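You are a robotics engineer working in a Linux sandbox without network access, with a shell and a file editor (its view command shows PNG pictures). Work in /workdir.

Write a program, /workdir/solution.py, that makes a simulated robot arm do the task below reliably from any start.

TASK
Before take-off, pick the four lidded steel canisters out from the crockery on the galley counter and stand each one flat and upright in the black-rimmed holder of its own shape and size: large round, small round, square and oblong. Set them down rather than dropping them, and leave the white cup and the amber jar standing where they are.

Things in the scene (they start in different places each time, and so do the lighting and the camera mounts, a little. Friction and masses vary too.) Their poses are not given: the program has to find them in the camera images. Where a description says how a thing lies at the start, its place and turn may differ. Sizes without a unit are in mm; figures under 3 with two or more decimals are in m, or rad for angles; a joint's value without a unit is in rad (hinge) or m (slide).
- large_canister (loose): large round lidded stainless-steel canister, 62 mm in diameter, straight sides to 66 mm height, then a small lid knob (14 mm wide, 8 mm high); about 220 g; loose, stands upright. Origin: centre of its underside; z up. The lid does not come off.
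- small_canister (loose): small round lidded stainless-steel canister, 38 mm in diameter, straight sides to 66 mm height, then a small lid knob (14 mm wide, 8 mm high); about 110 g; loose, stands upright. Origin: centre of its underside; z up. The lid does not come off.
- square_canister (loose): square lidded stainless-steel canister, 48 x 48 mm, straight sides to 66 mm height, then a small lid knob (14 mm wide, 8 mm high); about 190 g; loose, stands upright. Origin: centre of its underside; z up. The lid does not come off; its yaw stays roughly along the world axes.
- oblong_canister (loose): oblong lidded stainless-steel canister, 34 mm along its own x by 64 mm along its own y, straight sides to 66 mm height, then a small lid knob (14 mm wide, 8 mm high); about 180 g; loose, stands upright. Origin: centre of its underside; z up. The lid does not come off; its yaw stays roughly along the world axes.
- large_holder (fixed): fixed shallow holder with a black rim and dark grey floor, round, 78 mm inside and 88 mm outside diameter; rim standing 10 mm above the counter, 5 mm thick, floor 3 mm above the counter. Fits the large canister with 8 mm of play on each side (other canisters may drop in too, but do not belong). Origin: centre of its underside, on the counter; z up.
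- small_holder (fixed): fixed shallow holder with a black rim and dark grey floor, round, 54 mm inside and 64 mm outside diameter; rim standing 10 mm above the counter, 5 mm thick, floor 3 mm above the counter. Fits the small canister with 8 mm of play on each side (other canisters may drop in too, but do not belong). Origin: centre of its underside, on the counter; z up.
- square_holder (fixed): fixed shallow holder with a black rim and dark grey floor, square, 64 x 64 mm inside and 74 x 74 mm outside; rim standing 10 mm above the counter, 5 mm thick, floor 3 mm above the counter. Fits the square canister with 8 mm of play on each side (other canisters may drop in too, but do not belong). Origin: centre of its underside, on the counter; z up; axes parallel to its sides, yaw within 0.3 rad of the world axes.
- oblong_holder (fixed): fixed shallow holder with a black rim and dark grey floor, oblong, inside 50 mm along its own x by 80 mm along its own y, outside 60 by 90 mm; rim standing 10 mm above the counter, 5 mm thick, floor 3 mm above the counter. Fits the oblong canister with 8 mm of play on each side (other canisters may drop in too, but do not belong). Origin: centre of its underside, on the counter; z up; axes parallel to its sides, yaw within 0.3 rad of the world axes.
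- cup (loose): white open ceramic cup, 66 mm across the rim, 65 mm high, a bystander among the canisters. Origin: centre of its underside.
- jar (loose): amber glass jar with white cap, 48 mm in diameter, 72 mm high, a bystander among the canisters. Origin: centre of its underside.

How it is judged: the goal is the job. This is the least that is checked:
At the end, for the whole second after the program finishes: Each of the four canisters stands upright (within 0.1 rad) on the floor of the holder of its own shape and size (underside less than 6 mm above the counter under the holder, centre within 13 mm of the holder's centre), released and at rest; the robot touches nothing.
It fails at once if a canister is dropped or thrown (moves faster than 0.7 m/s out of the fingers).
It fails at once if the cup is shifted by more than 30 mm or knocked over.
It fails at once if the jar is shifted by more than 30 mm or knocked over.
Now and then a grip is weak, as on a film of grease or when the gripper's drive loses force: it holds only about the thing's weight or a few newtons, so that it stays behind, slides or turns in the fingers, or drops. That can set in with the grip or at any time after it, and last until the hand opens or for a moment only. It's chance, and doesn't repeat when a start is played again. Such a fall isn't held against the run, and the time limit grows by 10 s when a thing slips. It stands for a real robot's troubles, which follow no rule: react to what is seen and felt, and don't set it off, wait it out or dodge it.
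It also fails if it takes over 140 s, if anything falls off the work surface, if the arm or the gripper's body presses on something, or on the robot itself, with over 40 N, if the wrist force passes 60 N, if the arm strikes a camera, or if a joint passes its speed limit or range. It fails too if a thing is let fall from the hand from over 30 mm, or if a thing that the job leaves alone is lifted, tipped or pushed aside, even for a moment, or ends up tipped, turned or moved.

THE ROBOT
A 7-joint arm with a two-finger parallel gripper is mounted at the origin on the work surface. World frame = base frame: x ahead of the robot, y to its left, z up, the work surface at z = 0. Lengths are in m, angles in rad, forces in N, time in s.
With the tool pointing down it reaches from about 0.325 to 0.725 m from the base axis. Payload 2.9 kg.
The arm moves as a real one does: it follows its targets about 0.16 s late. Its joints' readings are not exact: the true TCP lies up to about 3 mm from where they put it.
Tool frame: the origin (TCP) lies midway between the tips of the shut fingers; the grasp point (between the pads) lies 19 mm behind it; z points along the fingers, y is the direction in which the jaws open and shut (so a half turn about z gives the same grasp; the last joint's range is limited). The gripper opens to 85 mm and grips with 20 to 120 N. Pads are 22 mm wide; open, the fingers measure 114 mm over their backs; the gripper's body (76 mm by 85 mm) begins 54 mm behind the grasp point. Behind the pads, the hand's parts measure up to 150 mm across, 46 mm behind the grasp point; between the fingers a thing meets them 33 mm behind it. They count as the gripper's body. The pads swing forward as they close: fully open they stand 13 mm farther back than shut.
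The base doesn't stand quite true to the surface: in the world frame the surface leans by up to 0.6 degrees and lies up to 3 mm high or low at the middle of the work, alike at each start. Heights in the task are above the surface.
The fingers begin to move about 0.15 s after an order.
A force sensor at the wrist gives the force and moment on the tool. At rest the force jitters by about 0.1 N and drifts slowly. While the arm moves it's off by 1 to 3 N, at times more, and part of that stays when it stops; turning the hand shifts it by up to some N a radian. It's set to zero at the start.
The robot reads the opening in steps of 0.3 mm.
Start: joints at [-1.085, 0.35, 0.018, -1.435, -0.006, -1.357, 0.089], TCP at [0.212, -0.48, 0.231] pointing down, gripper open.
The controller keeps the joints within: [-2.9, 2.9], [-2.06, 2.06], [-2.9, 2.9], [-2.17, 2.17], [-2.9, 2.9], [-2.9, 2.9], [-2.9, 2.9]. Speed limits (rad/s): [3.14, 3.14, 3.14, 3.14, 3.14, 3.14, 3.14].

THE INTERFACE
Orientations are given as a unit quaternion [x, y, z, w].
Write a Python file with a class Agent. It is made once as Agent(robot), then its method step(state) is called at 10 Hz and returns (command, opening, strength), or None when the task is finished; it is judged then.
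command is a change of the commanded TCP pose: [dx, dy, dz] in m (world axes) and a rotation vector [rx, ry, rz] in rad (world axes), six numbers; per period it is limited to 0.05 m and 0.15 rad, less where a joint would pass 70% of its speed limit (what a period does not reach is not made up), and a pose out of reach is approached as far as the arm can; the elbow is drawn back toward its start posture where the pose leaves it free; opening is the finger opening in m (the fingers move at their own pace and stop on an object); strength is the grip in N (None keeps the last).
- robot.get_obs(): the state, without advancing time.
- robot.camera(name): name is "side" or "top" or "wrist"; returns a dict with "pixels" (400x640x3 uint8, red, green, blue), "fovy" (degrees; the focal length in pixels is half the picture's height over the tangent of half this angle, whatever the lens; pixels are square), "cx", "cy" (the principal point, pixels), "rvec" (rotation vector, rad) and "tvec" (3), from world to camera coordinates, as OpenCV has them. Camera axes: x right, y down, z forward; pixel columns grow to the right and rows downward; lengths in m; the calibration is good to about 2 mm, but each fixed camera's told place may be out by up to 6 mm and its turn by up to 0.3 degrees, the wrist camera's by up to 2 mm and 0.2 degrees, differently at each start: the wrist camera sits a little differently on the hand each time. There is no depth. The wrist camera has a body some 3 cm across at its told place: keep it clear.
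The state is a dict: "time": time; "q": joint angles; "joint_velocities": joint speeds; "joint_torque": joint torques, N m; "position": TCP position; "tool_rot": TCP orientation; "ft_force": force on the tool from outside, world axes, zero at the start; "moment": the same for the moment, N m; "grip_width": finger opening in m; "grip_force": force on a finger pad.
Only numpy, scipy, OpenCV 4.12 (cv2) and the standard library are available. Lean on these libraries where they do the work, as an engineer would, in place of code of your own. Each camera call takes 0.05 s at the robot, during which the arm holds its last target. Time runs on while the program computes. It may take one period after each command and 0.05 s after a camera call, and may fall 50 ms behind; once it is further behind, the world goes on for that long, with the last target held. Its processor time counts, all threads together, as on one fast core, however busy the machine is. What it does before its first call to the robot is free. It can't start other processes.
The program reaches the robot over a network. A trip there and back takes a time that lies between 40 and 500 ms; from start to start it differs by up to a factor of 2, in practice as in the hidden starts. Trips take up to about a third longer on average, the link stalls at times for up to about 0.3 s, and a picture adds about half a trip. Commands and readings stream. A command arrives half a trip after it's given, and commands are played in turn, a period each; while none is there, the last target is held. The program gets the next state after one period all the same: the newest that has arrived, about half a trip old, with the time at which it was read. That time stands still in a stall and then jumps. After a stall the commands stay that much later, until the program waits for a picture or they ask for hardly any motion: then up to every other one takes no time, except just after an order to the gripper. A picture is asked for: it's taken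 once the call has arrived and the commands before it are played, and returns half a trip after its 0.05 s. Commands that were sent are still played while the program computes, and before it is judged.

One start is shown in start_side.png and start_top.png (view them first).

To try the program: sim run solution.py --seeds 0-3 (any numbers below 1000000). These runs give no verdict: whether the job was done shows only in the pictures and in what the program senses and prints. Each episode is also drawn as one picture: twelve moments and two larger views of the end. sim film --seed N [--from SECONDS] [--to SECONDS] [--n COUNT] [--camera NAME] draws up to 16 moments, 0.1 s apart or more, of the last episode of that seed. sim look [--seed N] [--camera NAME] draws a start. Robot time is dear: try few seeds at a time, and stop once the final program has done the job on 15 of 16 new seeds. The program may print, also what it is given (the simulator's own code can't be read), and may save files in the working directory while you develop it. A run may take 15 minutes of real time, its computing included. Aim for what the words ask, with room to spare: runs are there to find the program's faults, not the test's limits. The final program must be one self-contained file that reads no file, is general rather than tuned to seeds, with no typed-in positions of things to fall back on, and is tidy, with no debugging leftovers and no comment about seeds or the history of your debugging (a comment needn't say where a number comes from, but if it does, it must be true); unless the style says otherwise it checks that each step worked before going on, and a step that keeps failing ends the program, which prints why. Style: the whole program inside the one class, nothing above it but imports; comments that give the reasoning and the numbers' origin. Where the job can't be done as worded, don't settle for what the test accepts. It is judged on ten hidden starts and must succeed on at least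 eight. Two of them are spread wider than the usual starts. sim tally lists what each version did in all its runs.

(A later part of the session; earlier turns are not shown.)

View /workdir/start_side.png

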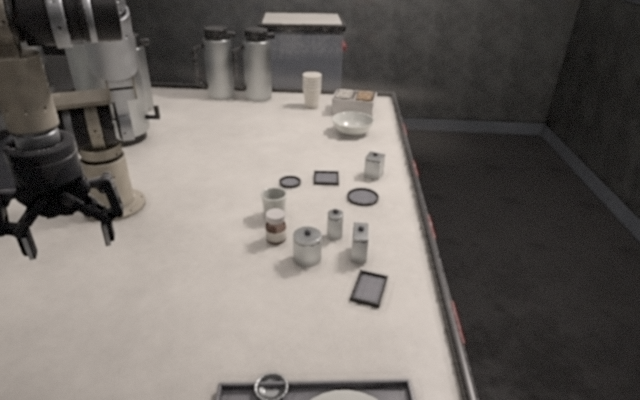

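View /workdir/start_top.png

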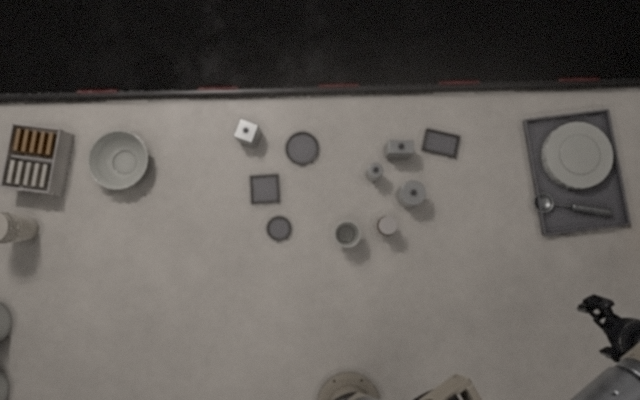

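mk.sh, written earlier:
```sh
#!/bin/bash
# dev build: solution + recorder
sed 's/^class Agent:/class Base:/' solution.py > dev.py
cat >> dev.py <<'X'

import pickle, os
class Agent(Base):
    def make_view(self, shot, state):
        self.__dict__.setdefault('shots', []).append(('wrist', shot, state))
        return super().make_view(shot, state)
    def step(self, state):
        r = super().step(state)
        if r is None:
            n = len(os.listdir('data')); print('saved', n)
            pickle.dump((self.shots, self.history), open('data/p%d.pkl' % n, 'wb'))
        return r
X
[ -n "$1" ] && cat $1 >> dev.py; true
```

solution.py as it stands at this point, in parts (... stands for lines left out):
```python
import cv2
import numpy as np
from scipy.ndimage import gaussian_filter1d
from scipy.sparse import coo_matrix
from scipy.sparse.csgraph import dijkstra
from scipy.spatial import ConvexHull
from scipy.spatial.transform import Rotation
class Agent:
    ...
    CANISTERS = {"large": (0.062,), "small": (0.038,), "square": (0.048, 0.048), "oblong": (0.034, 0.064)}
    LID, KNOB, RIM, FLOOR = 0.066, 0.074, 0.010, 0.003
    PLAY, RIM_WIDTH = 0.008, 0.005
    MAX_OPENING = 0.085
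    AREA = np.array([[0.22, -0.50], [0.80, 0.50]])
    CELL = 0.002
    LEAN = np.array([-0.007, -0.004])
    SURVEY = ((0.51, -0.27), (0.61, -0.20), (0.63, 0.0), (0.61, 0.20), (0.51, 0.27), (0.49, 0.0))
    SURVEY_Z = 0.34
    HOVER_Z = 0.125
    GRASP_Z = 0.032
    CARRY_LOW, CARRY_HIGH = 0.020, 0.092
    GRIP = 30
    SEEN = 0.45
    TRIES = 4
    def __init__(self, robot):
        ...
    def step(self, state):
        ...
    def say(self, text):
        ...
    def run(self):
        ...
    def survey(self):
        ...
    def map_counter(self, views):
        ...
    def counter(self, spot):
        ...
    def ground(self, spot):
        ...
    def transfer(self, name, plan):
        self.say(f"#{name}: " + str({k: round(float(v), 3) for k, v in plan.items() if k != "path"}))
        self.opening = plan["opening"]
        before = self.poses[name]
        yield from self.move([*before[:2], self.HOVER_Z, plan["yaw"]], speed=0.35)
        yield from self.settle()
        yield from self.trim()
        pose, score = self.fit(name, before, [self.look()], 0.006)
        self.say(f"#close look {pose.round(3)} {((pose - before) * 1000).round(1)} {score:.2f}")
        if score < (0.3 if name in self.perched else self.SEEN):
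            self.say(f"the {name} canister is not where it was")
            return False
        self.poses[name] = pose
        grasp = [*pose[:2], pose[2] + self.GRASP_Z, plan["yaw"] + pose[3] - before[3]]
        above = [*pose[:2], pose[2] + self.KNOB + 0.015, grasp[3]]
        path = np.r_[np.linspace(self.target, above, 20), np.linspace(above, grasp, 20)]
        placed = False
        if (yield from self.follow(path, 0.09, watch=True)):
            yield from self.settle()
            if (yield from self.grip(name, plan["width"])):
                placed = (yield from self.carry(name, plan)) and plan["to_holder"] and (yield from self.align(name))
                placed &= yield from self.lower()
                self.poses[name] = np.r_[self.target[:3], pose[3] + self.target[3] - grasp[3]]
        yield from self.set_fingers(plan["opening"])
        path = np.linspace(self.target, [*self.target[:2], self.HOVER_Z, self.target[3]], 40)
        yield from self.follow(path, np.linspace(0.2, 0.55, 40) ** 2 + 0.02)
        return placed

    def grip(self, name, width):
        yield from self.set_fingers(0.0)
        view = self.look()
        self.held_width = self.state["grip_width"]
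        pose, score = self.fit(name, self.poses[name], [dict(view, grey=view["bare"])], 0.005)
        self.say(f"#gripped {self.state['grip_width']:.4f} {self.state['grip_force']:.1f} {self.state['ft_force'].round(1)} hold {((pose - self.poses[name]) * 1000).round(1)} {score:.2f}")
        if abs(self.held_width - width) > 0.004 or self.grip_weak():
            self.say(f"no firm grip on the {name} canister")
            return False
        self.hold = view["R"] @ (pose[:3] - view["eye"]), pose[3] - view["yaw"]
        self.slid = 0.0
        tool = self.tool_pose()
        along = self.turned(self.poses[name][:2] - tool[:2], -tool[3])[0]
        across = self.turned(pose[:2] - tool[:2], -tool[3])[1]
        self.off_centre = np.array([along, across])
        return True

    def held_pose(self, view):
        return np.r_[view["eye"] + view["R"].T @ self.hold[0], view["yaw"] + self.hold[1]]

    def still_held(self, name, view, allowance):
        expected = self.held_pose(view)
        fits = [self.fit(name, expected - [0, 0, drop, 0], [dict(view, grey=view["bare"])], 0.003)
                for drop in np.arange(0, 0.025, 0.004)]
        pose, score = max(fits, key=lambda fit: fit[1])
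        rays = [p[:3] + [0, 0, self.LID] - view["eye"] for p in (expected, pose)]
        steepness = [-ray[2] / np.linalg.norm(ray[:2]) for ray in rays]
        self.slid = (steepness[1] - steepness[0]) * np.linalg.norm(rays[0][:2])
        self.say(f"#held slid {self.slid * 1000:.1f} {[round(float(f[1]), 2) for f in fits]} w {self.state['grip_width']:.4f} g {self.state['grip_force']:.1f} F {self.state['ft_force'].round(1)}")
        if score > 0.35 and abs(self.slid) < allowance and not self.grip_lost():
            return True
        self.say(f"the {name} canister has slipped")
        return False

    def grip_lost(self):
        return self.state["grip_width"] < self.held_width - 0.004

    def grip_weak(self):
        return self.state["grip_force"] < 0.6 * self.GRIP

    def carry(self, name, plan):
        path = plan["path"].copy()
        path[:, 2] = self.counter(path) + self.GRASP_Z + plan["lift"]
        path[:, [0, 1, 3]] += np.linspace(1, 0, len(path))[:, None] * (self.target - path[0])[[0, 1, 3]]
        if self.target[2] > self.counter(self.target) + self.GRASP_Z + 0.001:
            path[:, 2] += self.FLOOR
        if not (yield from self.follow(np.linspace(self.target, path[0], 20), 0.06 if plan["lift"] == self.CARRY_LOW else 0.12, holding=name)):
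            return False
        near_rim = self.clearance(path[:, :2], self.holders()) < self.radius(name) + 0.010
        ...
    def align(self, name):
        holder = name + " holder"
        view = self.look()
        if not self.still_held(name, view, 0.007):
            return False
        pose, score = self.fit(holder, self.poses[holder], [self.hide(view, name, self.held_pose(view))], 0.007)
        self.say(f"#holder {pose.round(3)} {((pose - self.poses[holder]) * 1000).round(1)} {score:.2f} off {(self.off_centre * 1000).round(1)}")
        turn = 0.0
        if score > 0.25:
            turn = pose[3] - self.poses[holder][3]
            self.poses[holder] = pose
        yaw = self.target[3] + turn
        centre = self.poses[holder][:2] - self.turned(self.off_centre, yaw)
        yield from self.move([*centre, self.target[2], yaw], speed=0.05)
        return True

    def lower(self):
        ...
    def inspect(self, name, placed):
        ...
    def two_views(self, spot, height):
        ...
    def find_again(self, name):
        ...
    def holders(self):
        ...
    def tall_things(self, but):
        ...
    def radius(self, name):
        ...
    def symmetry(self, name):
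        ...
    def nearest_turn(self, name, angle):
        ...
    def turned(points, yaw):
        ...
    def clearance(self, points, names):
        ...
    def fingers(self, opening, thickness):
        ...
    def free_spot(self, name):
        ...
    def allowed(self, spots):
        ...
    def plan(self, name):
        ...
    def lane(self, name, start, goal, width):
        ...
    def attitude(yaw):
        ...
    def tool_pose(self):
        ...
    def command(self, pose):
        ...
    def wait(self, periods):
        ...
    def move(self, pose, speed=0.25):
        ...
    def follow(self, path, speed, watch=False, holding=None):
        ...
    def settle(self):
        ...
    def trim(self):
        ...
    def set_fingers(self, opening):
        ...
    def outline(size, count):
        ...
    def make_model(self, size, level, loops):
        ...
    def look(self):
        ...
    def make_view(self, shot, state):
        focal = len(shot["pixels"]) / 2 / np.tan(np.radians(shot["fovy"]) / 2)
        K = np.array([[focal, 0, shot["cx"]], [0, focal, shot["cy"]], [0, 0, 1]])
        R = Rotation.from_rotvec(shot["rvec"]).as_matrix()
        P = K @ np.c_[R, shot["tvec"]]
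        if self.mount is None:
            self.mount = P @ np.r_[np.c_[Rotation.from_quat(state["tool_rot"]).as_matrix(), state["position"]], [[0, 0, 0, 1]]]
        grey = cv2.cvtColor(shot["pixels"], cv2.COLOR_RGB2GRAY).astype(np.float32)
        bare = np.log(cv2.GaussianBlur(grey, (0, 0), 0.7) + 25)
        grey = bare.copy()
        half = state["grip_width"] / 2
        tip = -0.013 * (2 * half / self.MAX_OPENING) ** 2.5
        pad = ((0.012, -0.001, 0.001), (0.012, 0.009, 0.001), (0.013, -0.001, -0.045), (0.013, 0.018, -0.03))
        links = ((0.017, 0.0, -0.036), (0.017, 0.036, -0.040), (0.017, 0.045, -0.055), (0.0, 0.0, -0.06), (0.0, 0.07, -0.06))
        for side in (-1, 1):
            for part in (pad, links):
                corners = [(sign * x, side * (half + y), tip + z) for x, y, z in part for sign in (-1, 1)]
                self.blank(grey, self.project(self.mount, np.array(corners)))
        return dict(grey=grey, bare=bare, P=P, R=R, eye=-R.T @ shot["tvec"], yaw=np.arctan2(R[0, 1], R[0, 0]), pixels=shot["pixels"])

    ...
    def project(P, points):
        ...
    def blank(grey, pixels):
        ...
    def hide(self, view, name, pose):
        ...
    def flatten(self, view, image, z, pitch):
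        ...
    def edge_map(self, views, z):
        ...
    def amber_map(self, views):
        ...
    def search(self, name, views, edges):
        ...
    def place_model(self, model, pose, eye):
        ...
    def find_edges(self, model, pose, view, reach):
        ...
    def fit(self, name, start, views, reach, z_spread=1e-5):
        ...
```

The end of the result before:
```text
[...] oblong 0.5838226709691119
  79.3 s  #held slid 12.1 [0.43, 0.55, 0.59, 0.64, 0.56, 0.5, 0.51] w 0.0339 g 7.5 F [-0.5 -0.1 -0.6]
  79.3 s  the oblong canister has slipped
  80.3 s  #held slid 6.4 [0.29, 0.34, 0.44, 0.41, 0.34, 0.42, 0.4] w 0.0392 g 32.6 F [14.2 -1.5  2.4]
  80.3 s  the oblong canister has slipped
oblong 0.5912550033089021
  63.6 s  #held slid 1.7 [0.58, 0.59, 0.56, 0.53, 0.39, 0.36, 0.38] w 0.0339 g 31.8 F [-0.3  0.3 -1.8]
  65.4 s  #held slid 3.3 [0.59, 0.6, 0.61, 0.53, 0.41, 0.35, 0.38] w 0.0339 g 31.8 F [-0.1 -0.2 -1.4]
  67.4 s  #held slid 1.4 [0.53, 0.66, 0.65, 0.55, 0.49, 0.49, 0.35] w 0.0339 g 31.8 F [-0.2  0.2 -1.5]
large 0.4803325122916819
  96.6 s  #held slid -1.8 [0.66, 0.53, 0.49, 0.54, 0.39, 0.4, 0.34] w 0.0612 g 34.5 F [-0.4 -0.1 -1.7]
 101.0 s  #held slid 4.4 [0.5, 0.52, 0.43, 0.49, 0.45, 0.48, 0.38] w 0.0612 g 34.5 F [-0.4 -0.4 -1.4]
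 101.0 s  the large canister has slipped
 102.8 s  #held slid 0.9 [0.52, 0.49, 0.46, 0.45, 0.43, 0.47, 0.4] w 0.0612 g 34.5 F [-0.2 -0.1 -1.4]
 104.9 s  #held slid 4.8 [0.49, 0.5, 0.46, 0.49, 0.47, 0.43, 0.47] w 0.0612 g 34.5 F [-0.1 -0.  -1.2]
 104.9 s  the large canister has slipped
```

```bash
cd /workdir; python3 - <<'E'
import pickle,numpy as np,sys,cv2
from solution import Agent
rows=[]
for f,sets in (('p7',(('small',8,(9,10,11)),('small',15,(16,17,18)),('square',22,(23,24,25,26)),('oblong',38,(39,40)),('oblong',30,(31,32,33,34)),('large',48,(49,50,51,52,53)))),('p6',(('small',8,(9,10,11,12)),('oblong',15,(16,17,18,19)),('square',22,(23,24,25,26)),('large',29,(30,31,32,33))))):
  sh,log=pickle.load(open(f'data/{f}.pkl','rb'))
  A=Agent(None);A.make_view(*sh[0][1:])
  def feat(i):
    g=cv2.GaussianBlur(A.make_view(*sh[i][1:])['bare'],(0,0),.8)
    gx,gy=(cv2.Sobel(g,-1,*o,scale=1/8) for o in((1,0),(0,1)))
    p=gx*gx+gy*gy+.02**2
    return gy*gy/p
  for n,i,js in sets:
    r=A.CANISTERS[n][-1]/2
    u=A.project(A.mount,np.array([[r+.001,0,-.026],[-.008,0,-.042],[0,-.011,-.034],[0,.011,-.034]]))
    t,b,l,rr=int(u[0,1]),min(int(u[1,1]),388),int(u[2,0]),int(u[3,0])
    T=feat(i)[t:b,l:rr];out=[];ims=[]
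    for j in (i,*js):
        m=cv2.matchTemplate(feat(j)[t-60:b+10,l-3:rr+3],T,cv2.TM_CCOEFF_NORMED).max(1);k=m.argmax()
        out.append('%d:%.2f(at0 %.2f)'%(k-60,m[k],m[57:64].max()))
        im=sh[j][1]['pixels'][170:,250:430,::-1].copy();cv2.rectangle(im,(l-250,t-170),(rr-250,b-170),(0,0,255));ims.append(im)
    print(f,n,out[1:]);rows.append(np.hstack((ims+[ims[0]*0]*5)[:5]))
cv2.imwrite('pics/v.png',np.hstack([np.vstack(rows[:5]),np.vstack(rows[5:])]))
E
```

View /workdir/pics/v.png

```text
p7 small ['0:0.89(at0 0.89)', '-8:0.44(at0 0.09)', '-8:0.44(at0 0.10)']
p7 small ['0:0.87(at0 0.87)', '0:0.79(at0 0.79)', '0:0.82(at0 0.82)']
p7 square ['0:0.98(at0 0.98)', '0:0.91(at0 0.91)', '0:0.70(at0 0.70)', '0:0.69(at0 0.69)']
p7 oblong ['-17:0.48(at0 0.21)', '-6:0.30(at0 0.27)']
p7 oblong ['0:0.91(at0 0.91)', '0:0.70(at0 0.70)', '0:0.63(at0 0.63)', '1:0.58(at0 0.58)']
p7 large ['0:0.89(at0 0.89)', '0:0.65(at0 0.65)', '0:0.66(at0 0.66)', '0:0.68(at0 0.68)', '0:0.68(at0 0.68)']
p6 small ['0:0.93(at0 0.93)', '0:0.81(at0 0.81)', '0:0.81(at0 0.81)', '0:0.81(at0 0.81)']
p6 oblong ['0:0.92(at0 0.92)', '0:0.78(at0 0.78)', '0:0.68(at0 0.68)', '0:0.70(at0 0.70)']
p6 square ['0:0.91(at0 0.91)', '0:0.67(at0 0.67)', '0:0.62(at0 0.62)', '3:0.67(at0 0.67)']
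p6 large ['0:0.95(at0 0.95)', '0:0.58(at0 0.58)', '0:0.56(at0 0.56)', '0:0.55(at0 0.55)']
```

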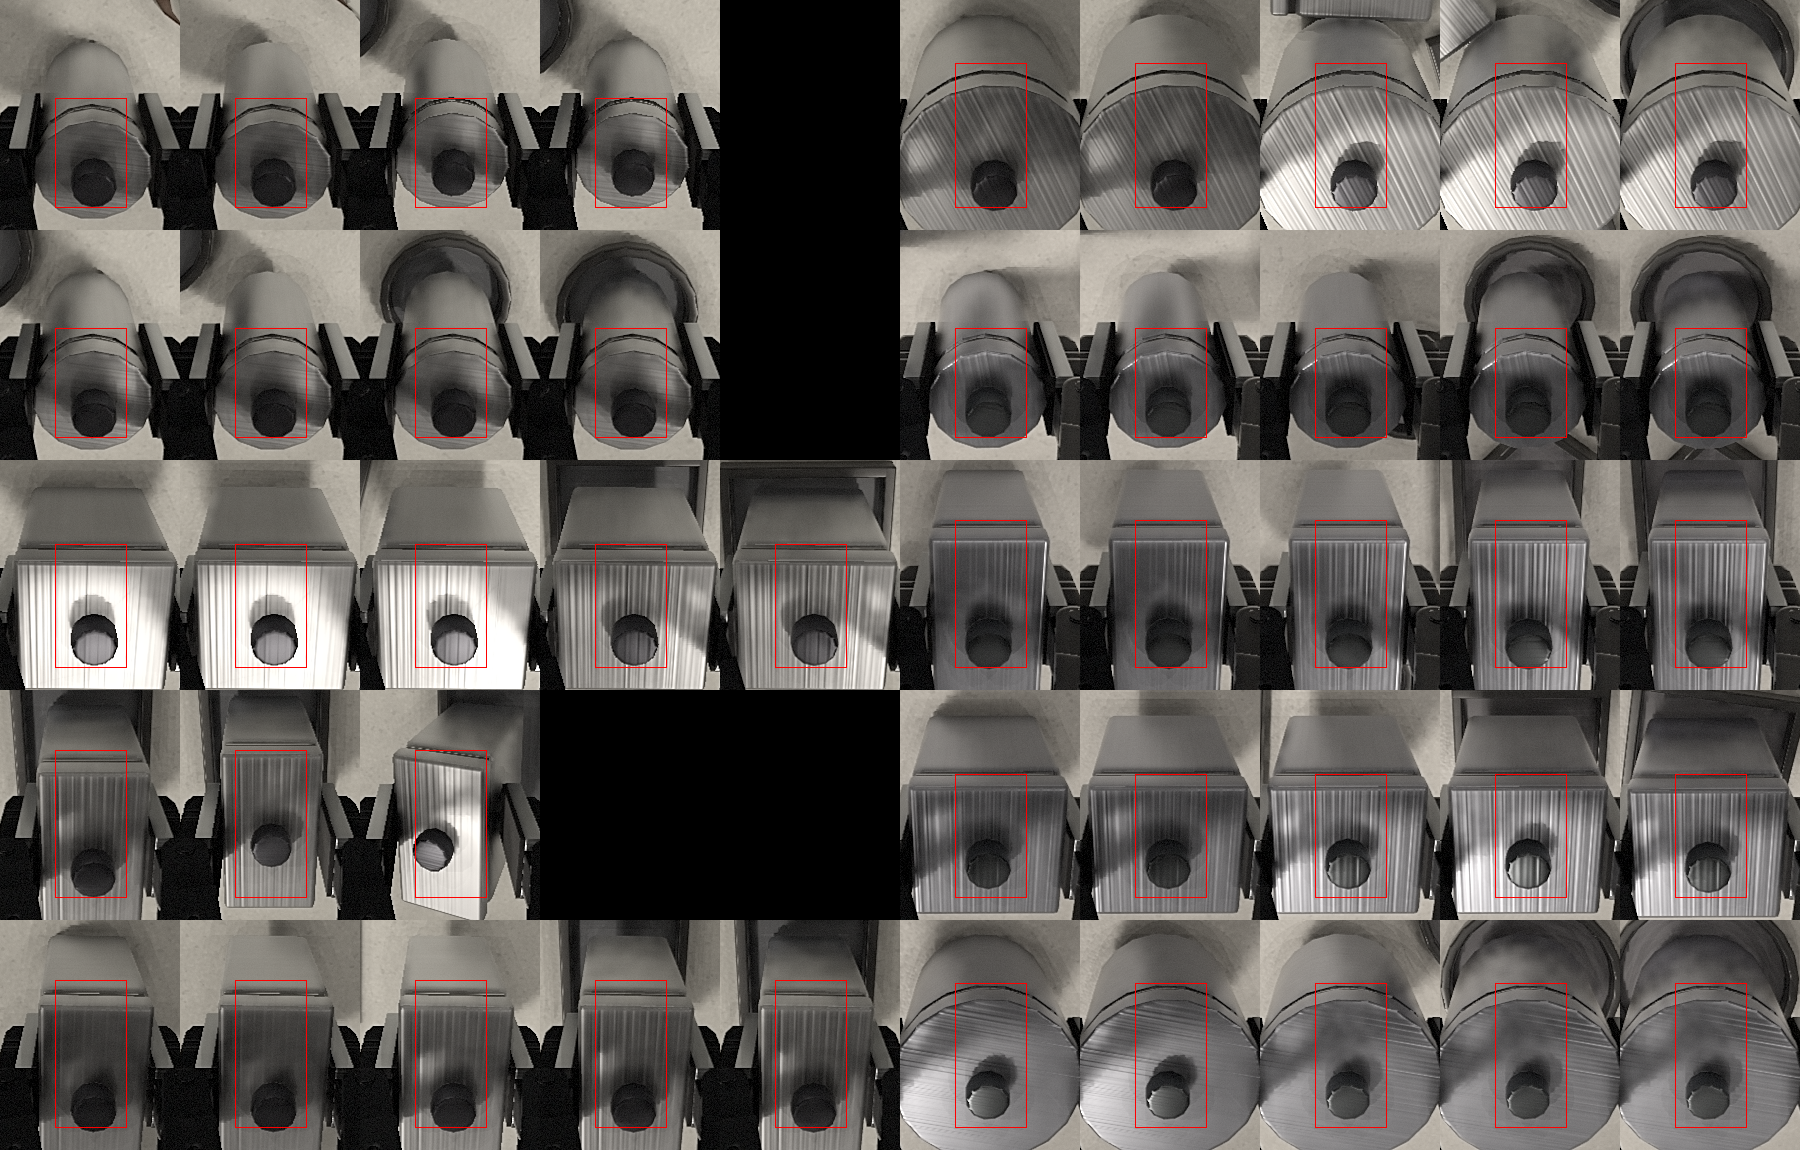

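```bash
cd /workdir; python3 - <<'E'
s=open('solution.py').read()
def cut(a,b,new):
    global s
    i=s.index(a); j=s.index(b,i) if b else len(s); s=s[:i]+new+s[j:]
cut('        self.hold = view["R"]','    def grip_lost','''        tool = self.tool_pose()
        along = self.turned(self.poses[name][:2] - tool[:2], -tool[3])[0]
        across = self.turned(pose[:2] - tool[:2], -tool[3])[1]
        self.off_centre = np.array([along, across])
        self.held_turn = self.poses[name][3] - self.target[3]
        self.slid = 0.0
        size = self.models[name]["size"]
        near, lid = size[np.argmax(np.abs(size - width))] / 2, self.GRASP_Z - self.LID
        marks = [[near + 0.002, 0, lid + 0.010], [-0.008, 0, lid - 0.008], [0, -0.011, lid], [0, 0.011, lid]]
        (_, top), (_, bottom), (left, _), (right, _) = self.project(self.mount, np.array(marks)).astype(int)
        self.window = top, min(bottom, len(view["bare"]) - 10), left, right
        self.gripped_look = self.cross_edges(view)
        return True

    @staticmethod
    def cross_edges(view):
        grey = cv2.GaussianBlur(view["bare"], (0, 0), 0.8)
        gx, gy = (cv2.Sobel(grey, -1, *order, scale=1 / 8) for order in ((1, 0), (0, 1)))
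        return gy * gy / (gx * gx + gy * gy + 0.02 ** 2)

    def held_pose(self):
        x, y, z, yaw = self.target
        return np.r_[self.turned(self.off_centre, yaw) + [x, y], z - self.GRASP_Z - self.slid, yaw + self.held_turn]

    def still_held(self, name, view, allowance):
        top, bottom, left, right = self.window
        match = cv2.matchTemplate(self.cross_edges(view)[top - 50:bottom + 10, left - 3:right + 3],
                                  self.gripped_look[top:bottom, left:right], cv2.TM_CCOEFF_NORMED)
        _, score, _, (_, row) = cv2.minMaxLoc(match)
        slid = (50 - row) / 1500
        self.slid = float(np.clip(slid, 0, 0.02))
        self.say(f"#held slid {slid * 1000:.1f} {score:.2f} w {self.state['grip_width']:.4f} g {self.state['grip_force']:.1f} F {self.state['ft_force'].round(1)}")
        if score > 0.35 and abs(slid) < allowance and not self.grip_lost():
            return True
        self.say(f"the {name} canister has slipped")
        return False

''')
s=s.replace("self.held_pose(view)","self.held_pose()").replace("np.r_[self.target[:3], pose[3] + self.target[3] - grasp[3]]","self.held_pose()")
s=s.replace(', R=R, eye=-R.T @ shot["tvec"], yaw=np.arctan2(R[0, 1], R[0, 0]),',', eye=-R.T @ shot["tvec"],')
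open('solution.py','w').write(s)
E
./mk.sh; sim run dev.py --seeds 15,17,19 > log1.txt 2>&1; grep -v '0\.[0-9][0-9] 0\.[0-9]*$' log1.txt
```

```text
seed 15: ran (81.52 s, 1.63 s of it while the program computed)
  peaks (forces smoothed over 0.04 s; joint_speed as a share of its limit): {'wrist_N': 17.49, 'joint_speed': 0.34}
  printed:
      10.2 s  #level 0.0011
      10.2 s  #large: {'yaw': 0.0, 'end_yaw': 0.0, 'width': 0.062, 'opening': 0.08, 'room': 0.082, 'gap': 0.071, 'to_holder': 1.0, 'lift': 0.02, 'cost': 0.124}
      13.6 s  #trim [-1.   1.7 -3.1] [ 0.001  0.001 -0.002]
      14.0 s  #close look [ 0.488  0.081 -0.003  0.   ] [-0.4 -3.  -0.  -0. ] 0.67
      16.8 s  #gripped 0.0612 35.0 [-0.1 -0.1  6.1] hold [ 0.5  0.3 -0.  -0. ] 0.63
      17.8 s  #held slid 0.0 0.90 w 0.0612 g 34.2 F [-0.2  0.  -1.9]
      18.9 s  #held slid 0.0 0.83 w 0.0612 g 34.2 F [-0.4  0.4 -1.7]
      21.0 s  #held slid 0.0 0.86 w 0.0612 g 34.2 F [-0.4 -0.3 -1.8]
      21.0 s  #holder [ 0.601  0.049 -0.003  0.   ] [-0.6 -3.7 -0.   0. ] 0.41 off [-1.4  1.6]
      24.2 s  #touch -0.3 err [ 1.  -1.2  3.4]
      26.4 s  #inspect [ 3.3 -0.1 -0.   0. ] 0.67
      26.4 s  #off holder [ 3.8 -0.6] 0.000 0.36
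      26.4 s  the large canister stands in its holder
      26.4 s  #oblong: {'yaw': -1.472, 'end_yaw': -1.671, 'width': 0.034, 'opening': 0.052, 'room': 0.048, 'gap': 0.026, 'to_holder': 1.0, 'lift': 0.02, 'cost': 0.132}
      28.9 s  #trim [-1.7  1.  -1.6] [-0.001  0.004  0.002]
      29.4 s  #close look [ 0.718 -0.018 -0.004  0.102] [ 1.7 -3.4 -0.   3.9] 0.63
      32.2 s  #gripped 0.0336 32.6 [0.3 0.5 9.4] hold [ 1.3  0.7 -0.  20.5] 0.52
      33.2 s  #held slid 0.0 0.97 w 0.0336 g 31.4 F [-0.   0.2 -1.6]
      39.8 s  #held slid 0.0 0.68 w 0.0336 g 31.4 F [-0.1 -0.2 -1.6]
      41.9 s  #held slid 0.0 0.74 w 0.0336 g 31.4 F [-0.1 -0.1 -1.9]
      41.9 s  #holder [ 0.643 -0.31  -0.002 -0.099] [ 3.1 -4.8 -0.   1.4] 0.57 off [-0.9  1.2]
      45.2 s  #touch -2.5 err [ 0.3 -1.1  2.6]
      47.4 s  #inspect [ 1.8 -1.7 -0.   0.1] 0.62
      47.4 s  #off holder [ 1.3 -2.7] 0.005 0.53
      47.4 s  the oblong canister stands in its holder
      47.4 s  #small: {'yaw': -1.571, 'end_yaw': -1.571, 'width': 0.038, 'opening': 0.056, 'room': 0.125, 'gap': 0.145, 'to_holder': 1.0, 'lift': 0.02, 'cost': 0.079}
      49.3 s  #trim [0.1 1.4 0.7] [ 0.    -0.002 -0.001]
      49.7 s  #close look [ 0.391 -0.305 -0.    -0.   ] [ 3.9 -5.5 -0.   0. ] 0.64
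      52.5 s  #gripped 0.0371 30.6 [ 0.1 -0.4  3.3] hold [ 2.3 -0.5 -0.   0. ] 0.65
      53.5 s  #held slid 0.0 0.92 w 0.0371 g 30.2 F [-0.2 -0.2 -1.2]
      55.3 s  #held slid 0.0 0.82 w 0.0371 g 30.2 F [ 0.2 -0.  -1. ]
      57.2 s  #held slid 0.0 0.76 w 0.0371 g 30.2 F [-0.3 -0.  -0.6]
      57.2 s  #holder [ 0.438 -0.103 -0.002  0.   ] [ 2.7 -5.6 -0.  -0. ] 0.63 off [-1.   1.7]
      60.4 s  #touch -0.1 err [ 0.2 -0.5  2.2]
      62.6 s  #inspect [ 0.9 -0.8 -0.  -0. ] 0.60
      62.6 s  #off holder [ 0.4 -1.7] 0.000 0.50
      62.6 s  the small canister stands in its holder
      62.6 s  #square: {'yaw': -1.085, 'end_yaw': -1.773, 'width': 0.048, 'opening': 0.066, 'room': 0.038, 'gap': 0.041, 'to_holder': 1.0, 'lift': 0.02, 'cost': 0.179}
      65.0 s  #trim [-0.5  0.8  0.2] [ 0.001  0.001 -0.001]
      65.3 s  #close look [ 0.49   0.313 -0.004  0.474] [ -1.3  -3.1  -0.  -12.1] 0.72
      68.1 s  #gripped 0.0475 32.8 [ 0.1  0.  -0. ] hold [ 0.9 -0.5 -0.   5.7] 0.57
      69.1 s  #held slid 0.0 0.93 w 0.0475 g 32.5 F [-0.1  0.1 -1.9]
      72.2 s  #held slid 0.0 0.68 w 0.0475 g 32.5 F [-0.1  0.2 -1.9]
      74.3 s  #held slid 0.0 0.63 w 0.0475 g 32.5 F [ 0.1 -0.1 -2.2]
      74.3 s  #holder [ 0.574 -0.069 -0.003 -0.21 ] [ 1.6 -6.   0.  -8.2] 0.63 off [-0.3  1.7]
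      77.8 s  #touch -1.2 err [ 0.  -0.2  3.2]
      80.2 s  #inspect [ 1.  -0.  -0.  -8.6] 0.70
      80.2 s  #off holder [ 0.8 -1. ] -0.007 0.57
      80.2 s  the square canister stands in its holder
    saved 10
seed 17: ran (79.52 s, 1.77 s of it while the program computed)
  peaks (forces smoothed over 0.04 s; joint_speed as a share of its limit): {'wrist_N': 19.3, 'joint_speed': 0.24}
  printed:
       9.9 s  #level 0.0015
       9.9 s  #small: {'yaw': 0.0, 'end_yaw': 0.0, 'width': 0.038, 'opening': 0.056, 'room': 0.045, 'gap': 0.066, 'to_holder': 1.0, 'lift': 0.02, 'cost': 0.076}
      13.5 s  #trim [-0.7  2.  -3. ] [-0.     0.    -0.001]
      13.9 s  #close look [ 0.633  0.022 -0.003  0.   ] [ 0.4 -1.4 -0.  -0. ] 0.66
      16.7 s  #gripped 0.0371 30.8 [-0.1 -0.2  3.9] hold [-0.8 -1.4 -0.   0. ] 0.63
      17.8 s  #held slid 0.0 0.88 w 0.0371 g 30.4 F [-0.   0.5 -0.9]
      19.4 s  #held slid 0.0 0.83 w 0.0371 g 30.4 F [-0.3  0.1 -1. ]
      21.2 s  #held slid 0.0 0.80 w 0.0371 g 30.4 F [-0.1  0.  -0.9]
      21.2 s  #holder [ 0.453  0.021 -0.002  0.   ] [-1.2 -1.8 -0.   0. ] 0.55 off [-0.6  0.5]
      23.5 s  #touch 1.6 err [ 0.7 -1.   3.3]
      25.7 s  #inspect [ 0.2 -0.3  0.   0. ] 0.64
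      25.7 s  #off holder [ 1.2 -0.9] 0.000 0.53
      25.7 s  the small canister stands in its holder
      25.7 s  #square: {'yaw': -0.118, 'end_yaw': 0.09, 'width': 0.048, 'opening': 0.066, 'room': 0.039, 'gap': 0.025, 'to_holder': 1.0, 'lift': 0.02, 'cost': 0.12}
      27.6 s  #trim [-0.3  0.4 -0.8] [-0.     0.001 -0.002]
      28.0 s  #close look [ 0.522  0.293 -0.003  1.436] [ -2.6  -1.8  -0.  -16.9] 0.67
      31.0 s  #gripped 0.0475 33.4 [-0.3  0.4  2.2] hold [ 1.9 -0.7  0.   6.9] 0.48
      32.0 s  #held slid 0.0 0.89 w 0.0475 g 33.0 F [-0.3  0.  -2. ]
      34.2 s  #held slid 0.0 0.81 w 0.0475 g 33.0 F [-0.1 -0.1 -1.7]
      37.9 s  #held slid 0.0 0.77 w 0.0475 g 33.0 F [-0.2 -0.  -1.8]
      40.0 s  #held slid 0.0 0.74 w 0.0475 g 33.0 F [-0.1  0.3 -1.8]
      40.0 s  #holder [ 0.466 -0.265 -0.001  0.116] [ 1.9 -2.8 -0.  26.7] 0.43 off [-0.5  0.5]
      42.9 s  #touch -0.2 err [ 0.6 -0.9  2.8]
      45.1 s  #inspect [  2.1  -1.5  -0.  -23.5] 0.66
      45.1 s  #off holder [ 2.1 -1.5] -0.024 0.23
      45.1 s  the square canister stands in its holder
      45.1 s  #large: {'yaw': 0.524, 'end_yaw': 0.524, 'width': 0.062, 'opening': 0.08, 'room': 0.029, 'gap': 0.031, 'to_holder': 1.0, 'lift': 0.02, 'cost': 0.136}
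      46.8 s  #trim [-0.   2.9  0.1] [ 0.003 -0.001  0.001]
      47.1 s  #close look [ 0.58  -0.238 -0.002  0.   ] [ 1.1  0.2 -0.  -0. ] 0.61
      50.3 s  #gripped 0.0612 35.3 [ 0.5 -0.3  4.4] hold [-0.6 -0.8 -0.   0. ] 0.52
      51.4 s  #held slid 0.0 0.88 w 0.0612 g 34.7 F [-0.2  0.2 -2.4]
      54.8 s  #held slid -0.7 0.72 w 0.0612 g 34.7 F [ 0.1  0.2 -2.1]
      57.1 s  #held slid -0.7 0.68 w 0.0612 g 34.7 F [-0.1 -0.  -2.3]
      57.1 s  #holder [ 0.416  0.179 -0.002  0.   ] [-3.5 -1.4 -0.   0. ] 0.52 off [-0.4  0.1]
      59.4 s  #touch 0.7 err [0.8 0.  2.3]
      61.6 s  #inspect [-1.2 -0.3  0.  -0. ] 0.63
      61.6 s  #off holder [-0.9 -0.7] 0.000 0.52
      61.6 s  the large canister stands in its holder
      61.6 s  #oblong: {'yaw': -0.556, 'end_yaw': -0.005, 'width': 0.064, 'opening': 0.082, 'room': 0.061, 'gap': 0.036, 'to_holder': 1.0, 'lift': 0.02, 'cost': 0.215}
      64.2 s  #trim [-1.3  0.2  0.6] [-0.001  0.002 -0.001]
      64.6 s  #close look [ 5.470e-01 -3.340e-01 -1.000e-03  2.593e+00] [ 2.6 -2.8 -0.   7. ] 0.59
      67.4 s  #gripped 0.0636 38.0 [-0.2  0.3 -1.7] hold [-0.1 -0.5  0.   8.2] 0.45
      68.4 s  #held slid 0.0 0.92 w 0.0636 g 38.0 F [-0.2  0.4 -1.9]
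      70.2 s  #held slid 0.0 0.64 w 0.0636 g 38.1 F [-0.4 -0.1 -1.4]
      72.6 s  #held slid 0.0 0.63 w 0.0636 g 38.1 F [-0.5  0.2 -1.6]
      72.6 s  #holder [ 0.525 -0.109 -0.002 -0.058] [  0.1  -1.8  -0.  -52.8] 0.41 off [ 0.7 -0.8]
      76.0 s  #touch -1.1 err [0.3 0.  3.3]
      78.2 s  #inspect [-0.4  1.6 -0.   9.9] 0.63
      78.2 s  #off holder [0.  1.5] -0.014 0.49
      78.2 s  the oblong canister stands in its holder
    saved 8
seed 19: ran (76.82 s, 1.6 s of it while the program computed)
  peaks (forces smoothed over 0.04 s; joint_speed as a share of its limit): {'wrist_N': 16.21, 'joint_speed': 0.35}
  printed:
       9.8 s  #level 0.0009
       9.8 s  #square: {'yaw': -0.151, 'end_yaw': 0.101, 'width': 0.048, 'opening': 0.066, 'room': 0.019, 'gap': 0.033, 'to_holder': 1.0, 'lift': 0.02, 'cost': 0.126}
      13.2 s  #trim [-1.   1.7 -3.3] [-0.     0.001 -0.001]
      13.5 s  #close look [ 0.533  0.089 -0.003  1.434] [-0.8 -2.2 -0.  14.2] 0.62
      16.5 s  #gripped 0.0475 33.3 [0.3 0.1 2.5] hold [ -1.   -0.4  -0.  -22.2] 0.54
      17.6 s  #held slid 0.0 0.92 w 0.0475 g 32.8 F [-0.4  0.2 -2.5]
      18.8 s  #held slid 0.0 0.87 w 0.0475 g 32.8 F [-0.4  0.2 -2.5]
      21.0 s  #held slid 0.0 0.79 w 0.0475 g 32.8 F [-0.1  0.  -2.4]
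      21.0 s  #holder [ 0.549  0.243 -0.004  0.1  ] [-2.7 -2.9 -0.  -0.9] 0.52 off [-1.1  0.6]
      23.8 s  #touch 0.1 err [ 0.7 -1.1  3.1]
      26.0 s  #inspect [ 1.4  0.3 -0.  -1.1] 0.65
      26.0 s  #off holder [ 1.3 -0.5] 0.004 0.41
      26.0 s  the square canister stands in its holder
      26.0 s  #oblong: {'yaw': 1.657, 'end_yaw': 1.531, 'width': 0.034, 'opening': 0.052, 'room': 0.064, 'gap': 0.034, 'to_holder': 1.0, 'lift': 0.02, 'cost': 0.127}
      28.9 s  #trim [-0.3  0.4 -0.2] [ 0.001  0.    -0.002]
      29.3 s  #close look [ 0.606  0.143 -0.004  0.073] [ -1.5  -2.3  -0.  -13.4] 0.58
      32.1 s  #gripped 0.0336 30.8 [-0.1  0.2 -1.9] hold [ -1.4  -0.3  -0.  -51. ] 0.48
      33.1 s  #held slid 0.0 0.98 w 0.0336 g 30.8 F [-0.1  0.  -1.9]
      35.9 s  #held slid 0.0 0.82 w 0.0336 g 30.7 F [-0.1 -0.2 -1.9]
      38.0 s  #held slid 0.0 0.82 w 0.0336 g 30.7 F [-0.   0.1 -2. ]
      38.0 s  #holder [ 0.5    0.363 -0.004 -0.052] [ -4.4  -3.7  -0.  -12.3] 0.49 off [1.1 0.9]
      41.1 s  #touch -0.3 err [ 0.4 -0.9  2.7]
      43.3 s  #inspect [  1.2  -1.   -0.  -54.7] 0.59
      43.3 s  #off holder [ 1.5 -1.8] -0.052 0.68
      43.3 s  the oblong canister stands in its holder
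      43.3 s  #small: {'yaw': 1.571, 'end_yaw': 1.571, 'width': 0.038, 'opening': 0.056, 'room': 0.116, 'gap': 0.129, 'to_holder': 1.0, 'lift': 0.02, 'cost': 0.078}
      45.2 s  #trim [-0.1  0.5 -0.5] [-0.002  0.001  0.   ]
      45.5 s  #close look [ 0.609  0.052 -0.004  0.   ] [-2.3 -0.8 -0.   0. ] 0.59
      48.3 s  #gripped 0.0371 30.7 [ 0.1 -1.   4.5] hold [-0.1 -0.3  0.   0. ] 0.60
      49.3 s  #held slid 0.0 0.96 w 0.0371 g 30.2 F [ 0.1  0.1 -1.3]
      50.8 s  #held slid 0.0 0.87 w 0.0371 g 30.2 F [ 0.1 -0.2 -1.1]
      52.7 s  #held slid 0.0 0.78 w 0.0371 g 30.2 F [ 0.2 -0.3 -1.2]
      52.7 s  #holder [ 0.71  -0.107 -0.004 -0.   ] [-3.2 -3.7 -0.  -0. ] 0.64 off [1.5 1. ]
      56.1 s  #touch -1.0 err [ 0.9 -1.1  2.7]
      58.3 s  #inspect [ 1.4 -0.3 -0.  -0. ] 0.59
      58.3 s  #off holder [ 1.3 -0.2] 0.000 0.56
      58.3 s  the small canister stands in its holder
      58.3 s  #large: {'yaw': 1.047, 'end_yaw': 1.047, 'width': 0.062, 'opening': 0.08, 'room': 0.067, 'gap': 0.025, 'to_holder': 1.0, 'lift': 0.02, 'cost': 0.14}
      60.4 s  #trim [-0.9 -0.1  0.4] [-0.001  0.001  0.002]
      60.8 s  #close look [ 0.47  -0.364 -0.001  0.   ] [ 1.2 -1.6 -0.   0. ] 0.46
      63.7 s  #gripped 0.0612 35.2 [0.7 0.1 6.2] hold [-0.5 -0.9 -0.   0. ] 0.48
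      64.7 s  #held slid 0.0 0.92 w 0.0612 g 34.3 F [-0.2 -0.2 -3. ]
      68.0 s  #held slid 0.0 0.52 w 0.0612 g 34.3 F [ 0.   0.1 -2.5]
      70.1 s  #held slid 0.0 0.55 w 0.0612 g 34.3 F [-0.3 -0.3 -2.6]
      70.1 s  #holder [ 0.505 -0.065 -0.002  0.   ] [-2.1 -4.9 -0.  -0. ] 0.48 off [0.7 1.2]
      73.3 s  #touch 0.1 err [ 0.2 -0.9  3.1]
      75.4 s  #inspect [ 0.6 -1.3 -0.   0. ] 0.57
      75.4 s  #off holder [ 0.4 -1.2] 0.000 0.48
      75.4 s  the large canister stands in its holder
    saved 9
seed 15 drawn, picture: /workdir/pics/film_13_15.png
seed 17 drawn, picture: /workdir/pics/film_13_17.png
seed 19 drawn, picture: /workdir/pics/film_13_19.png
3 run
```

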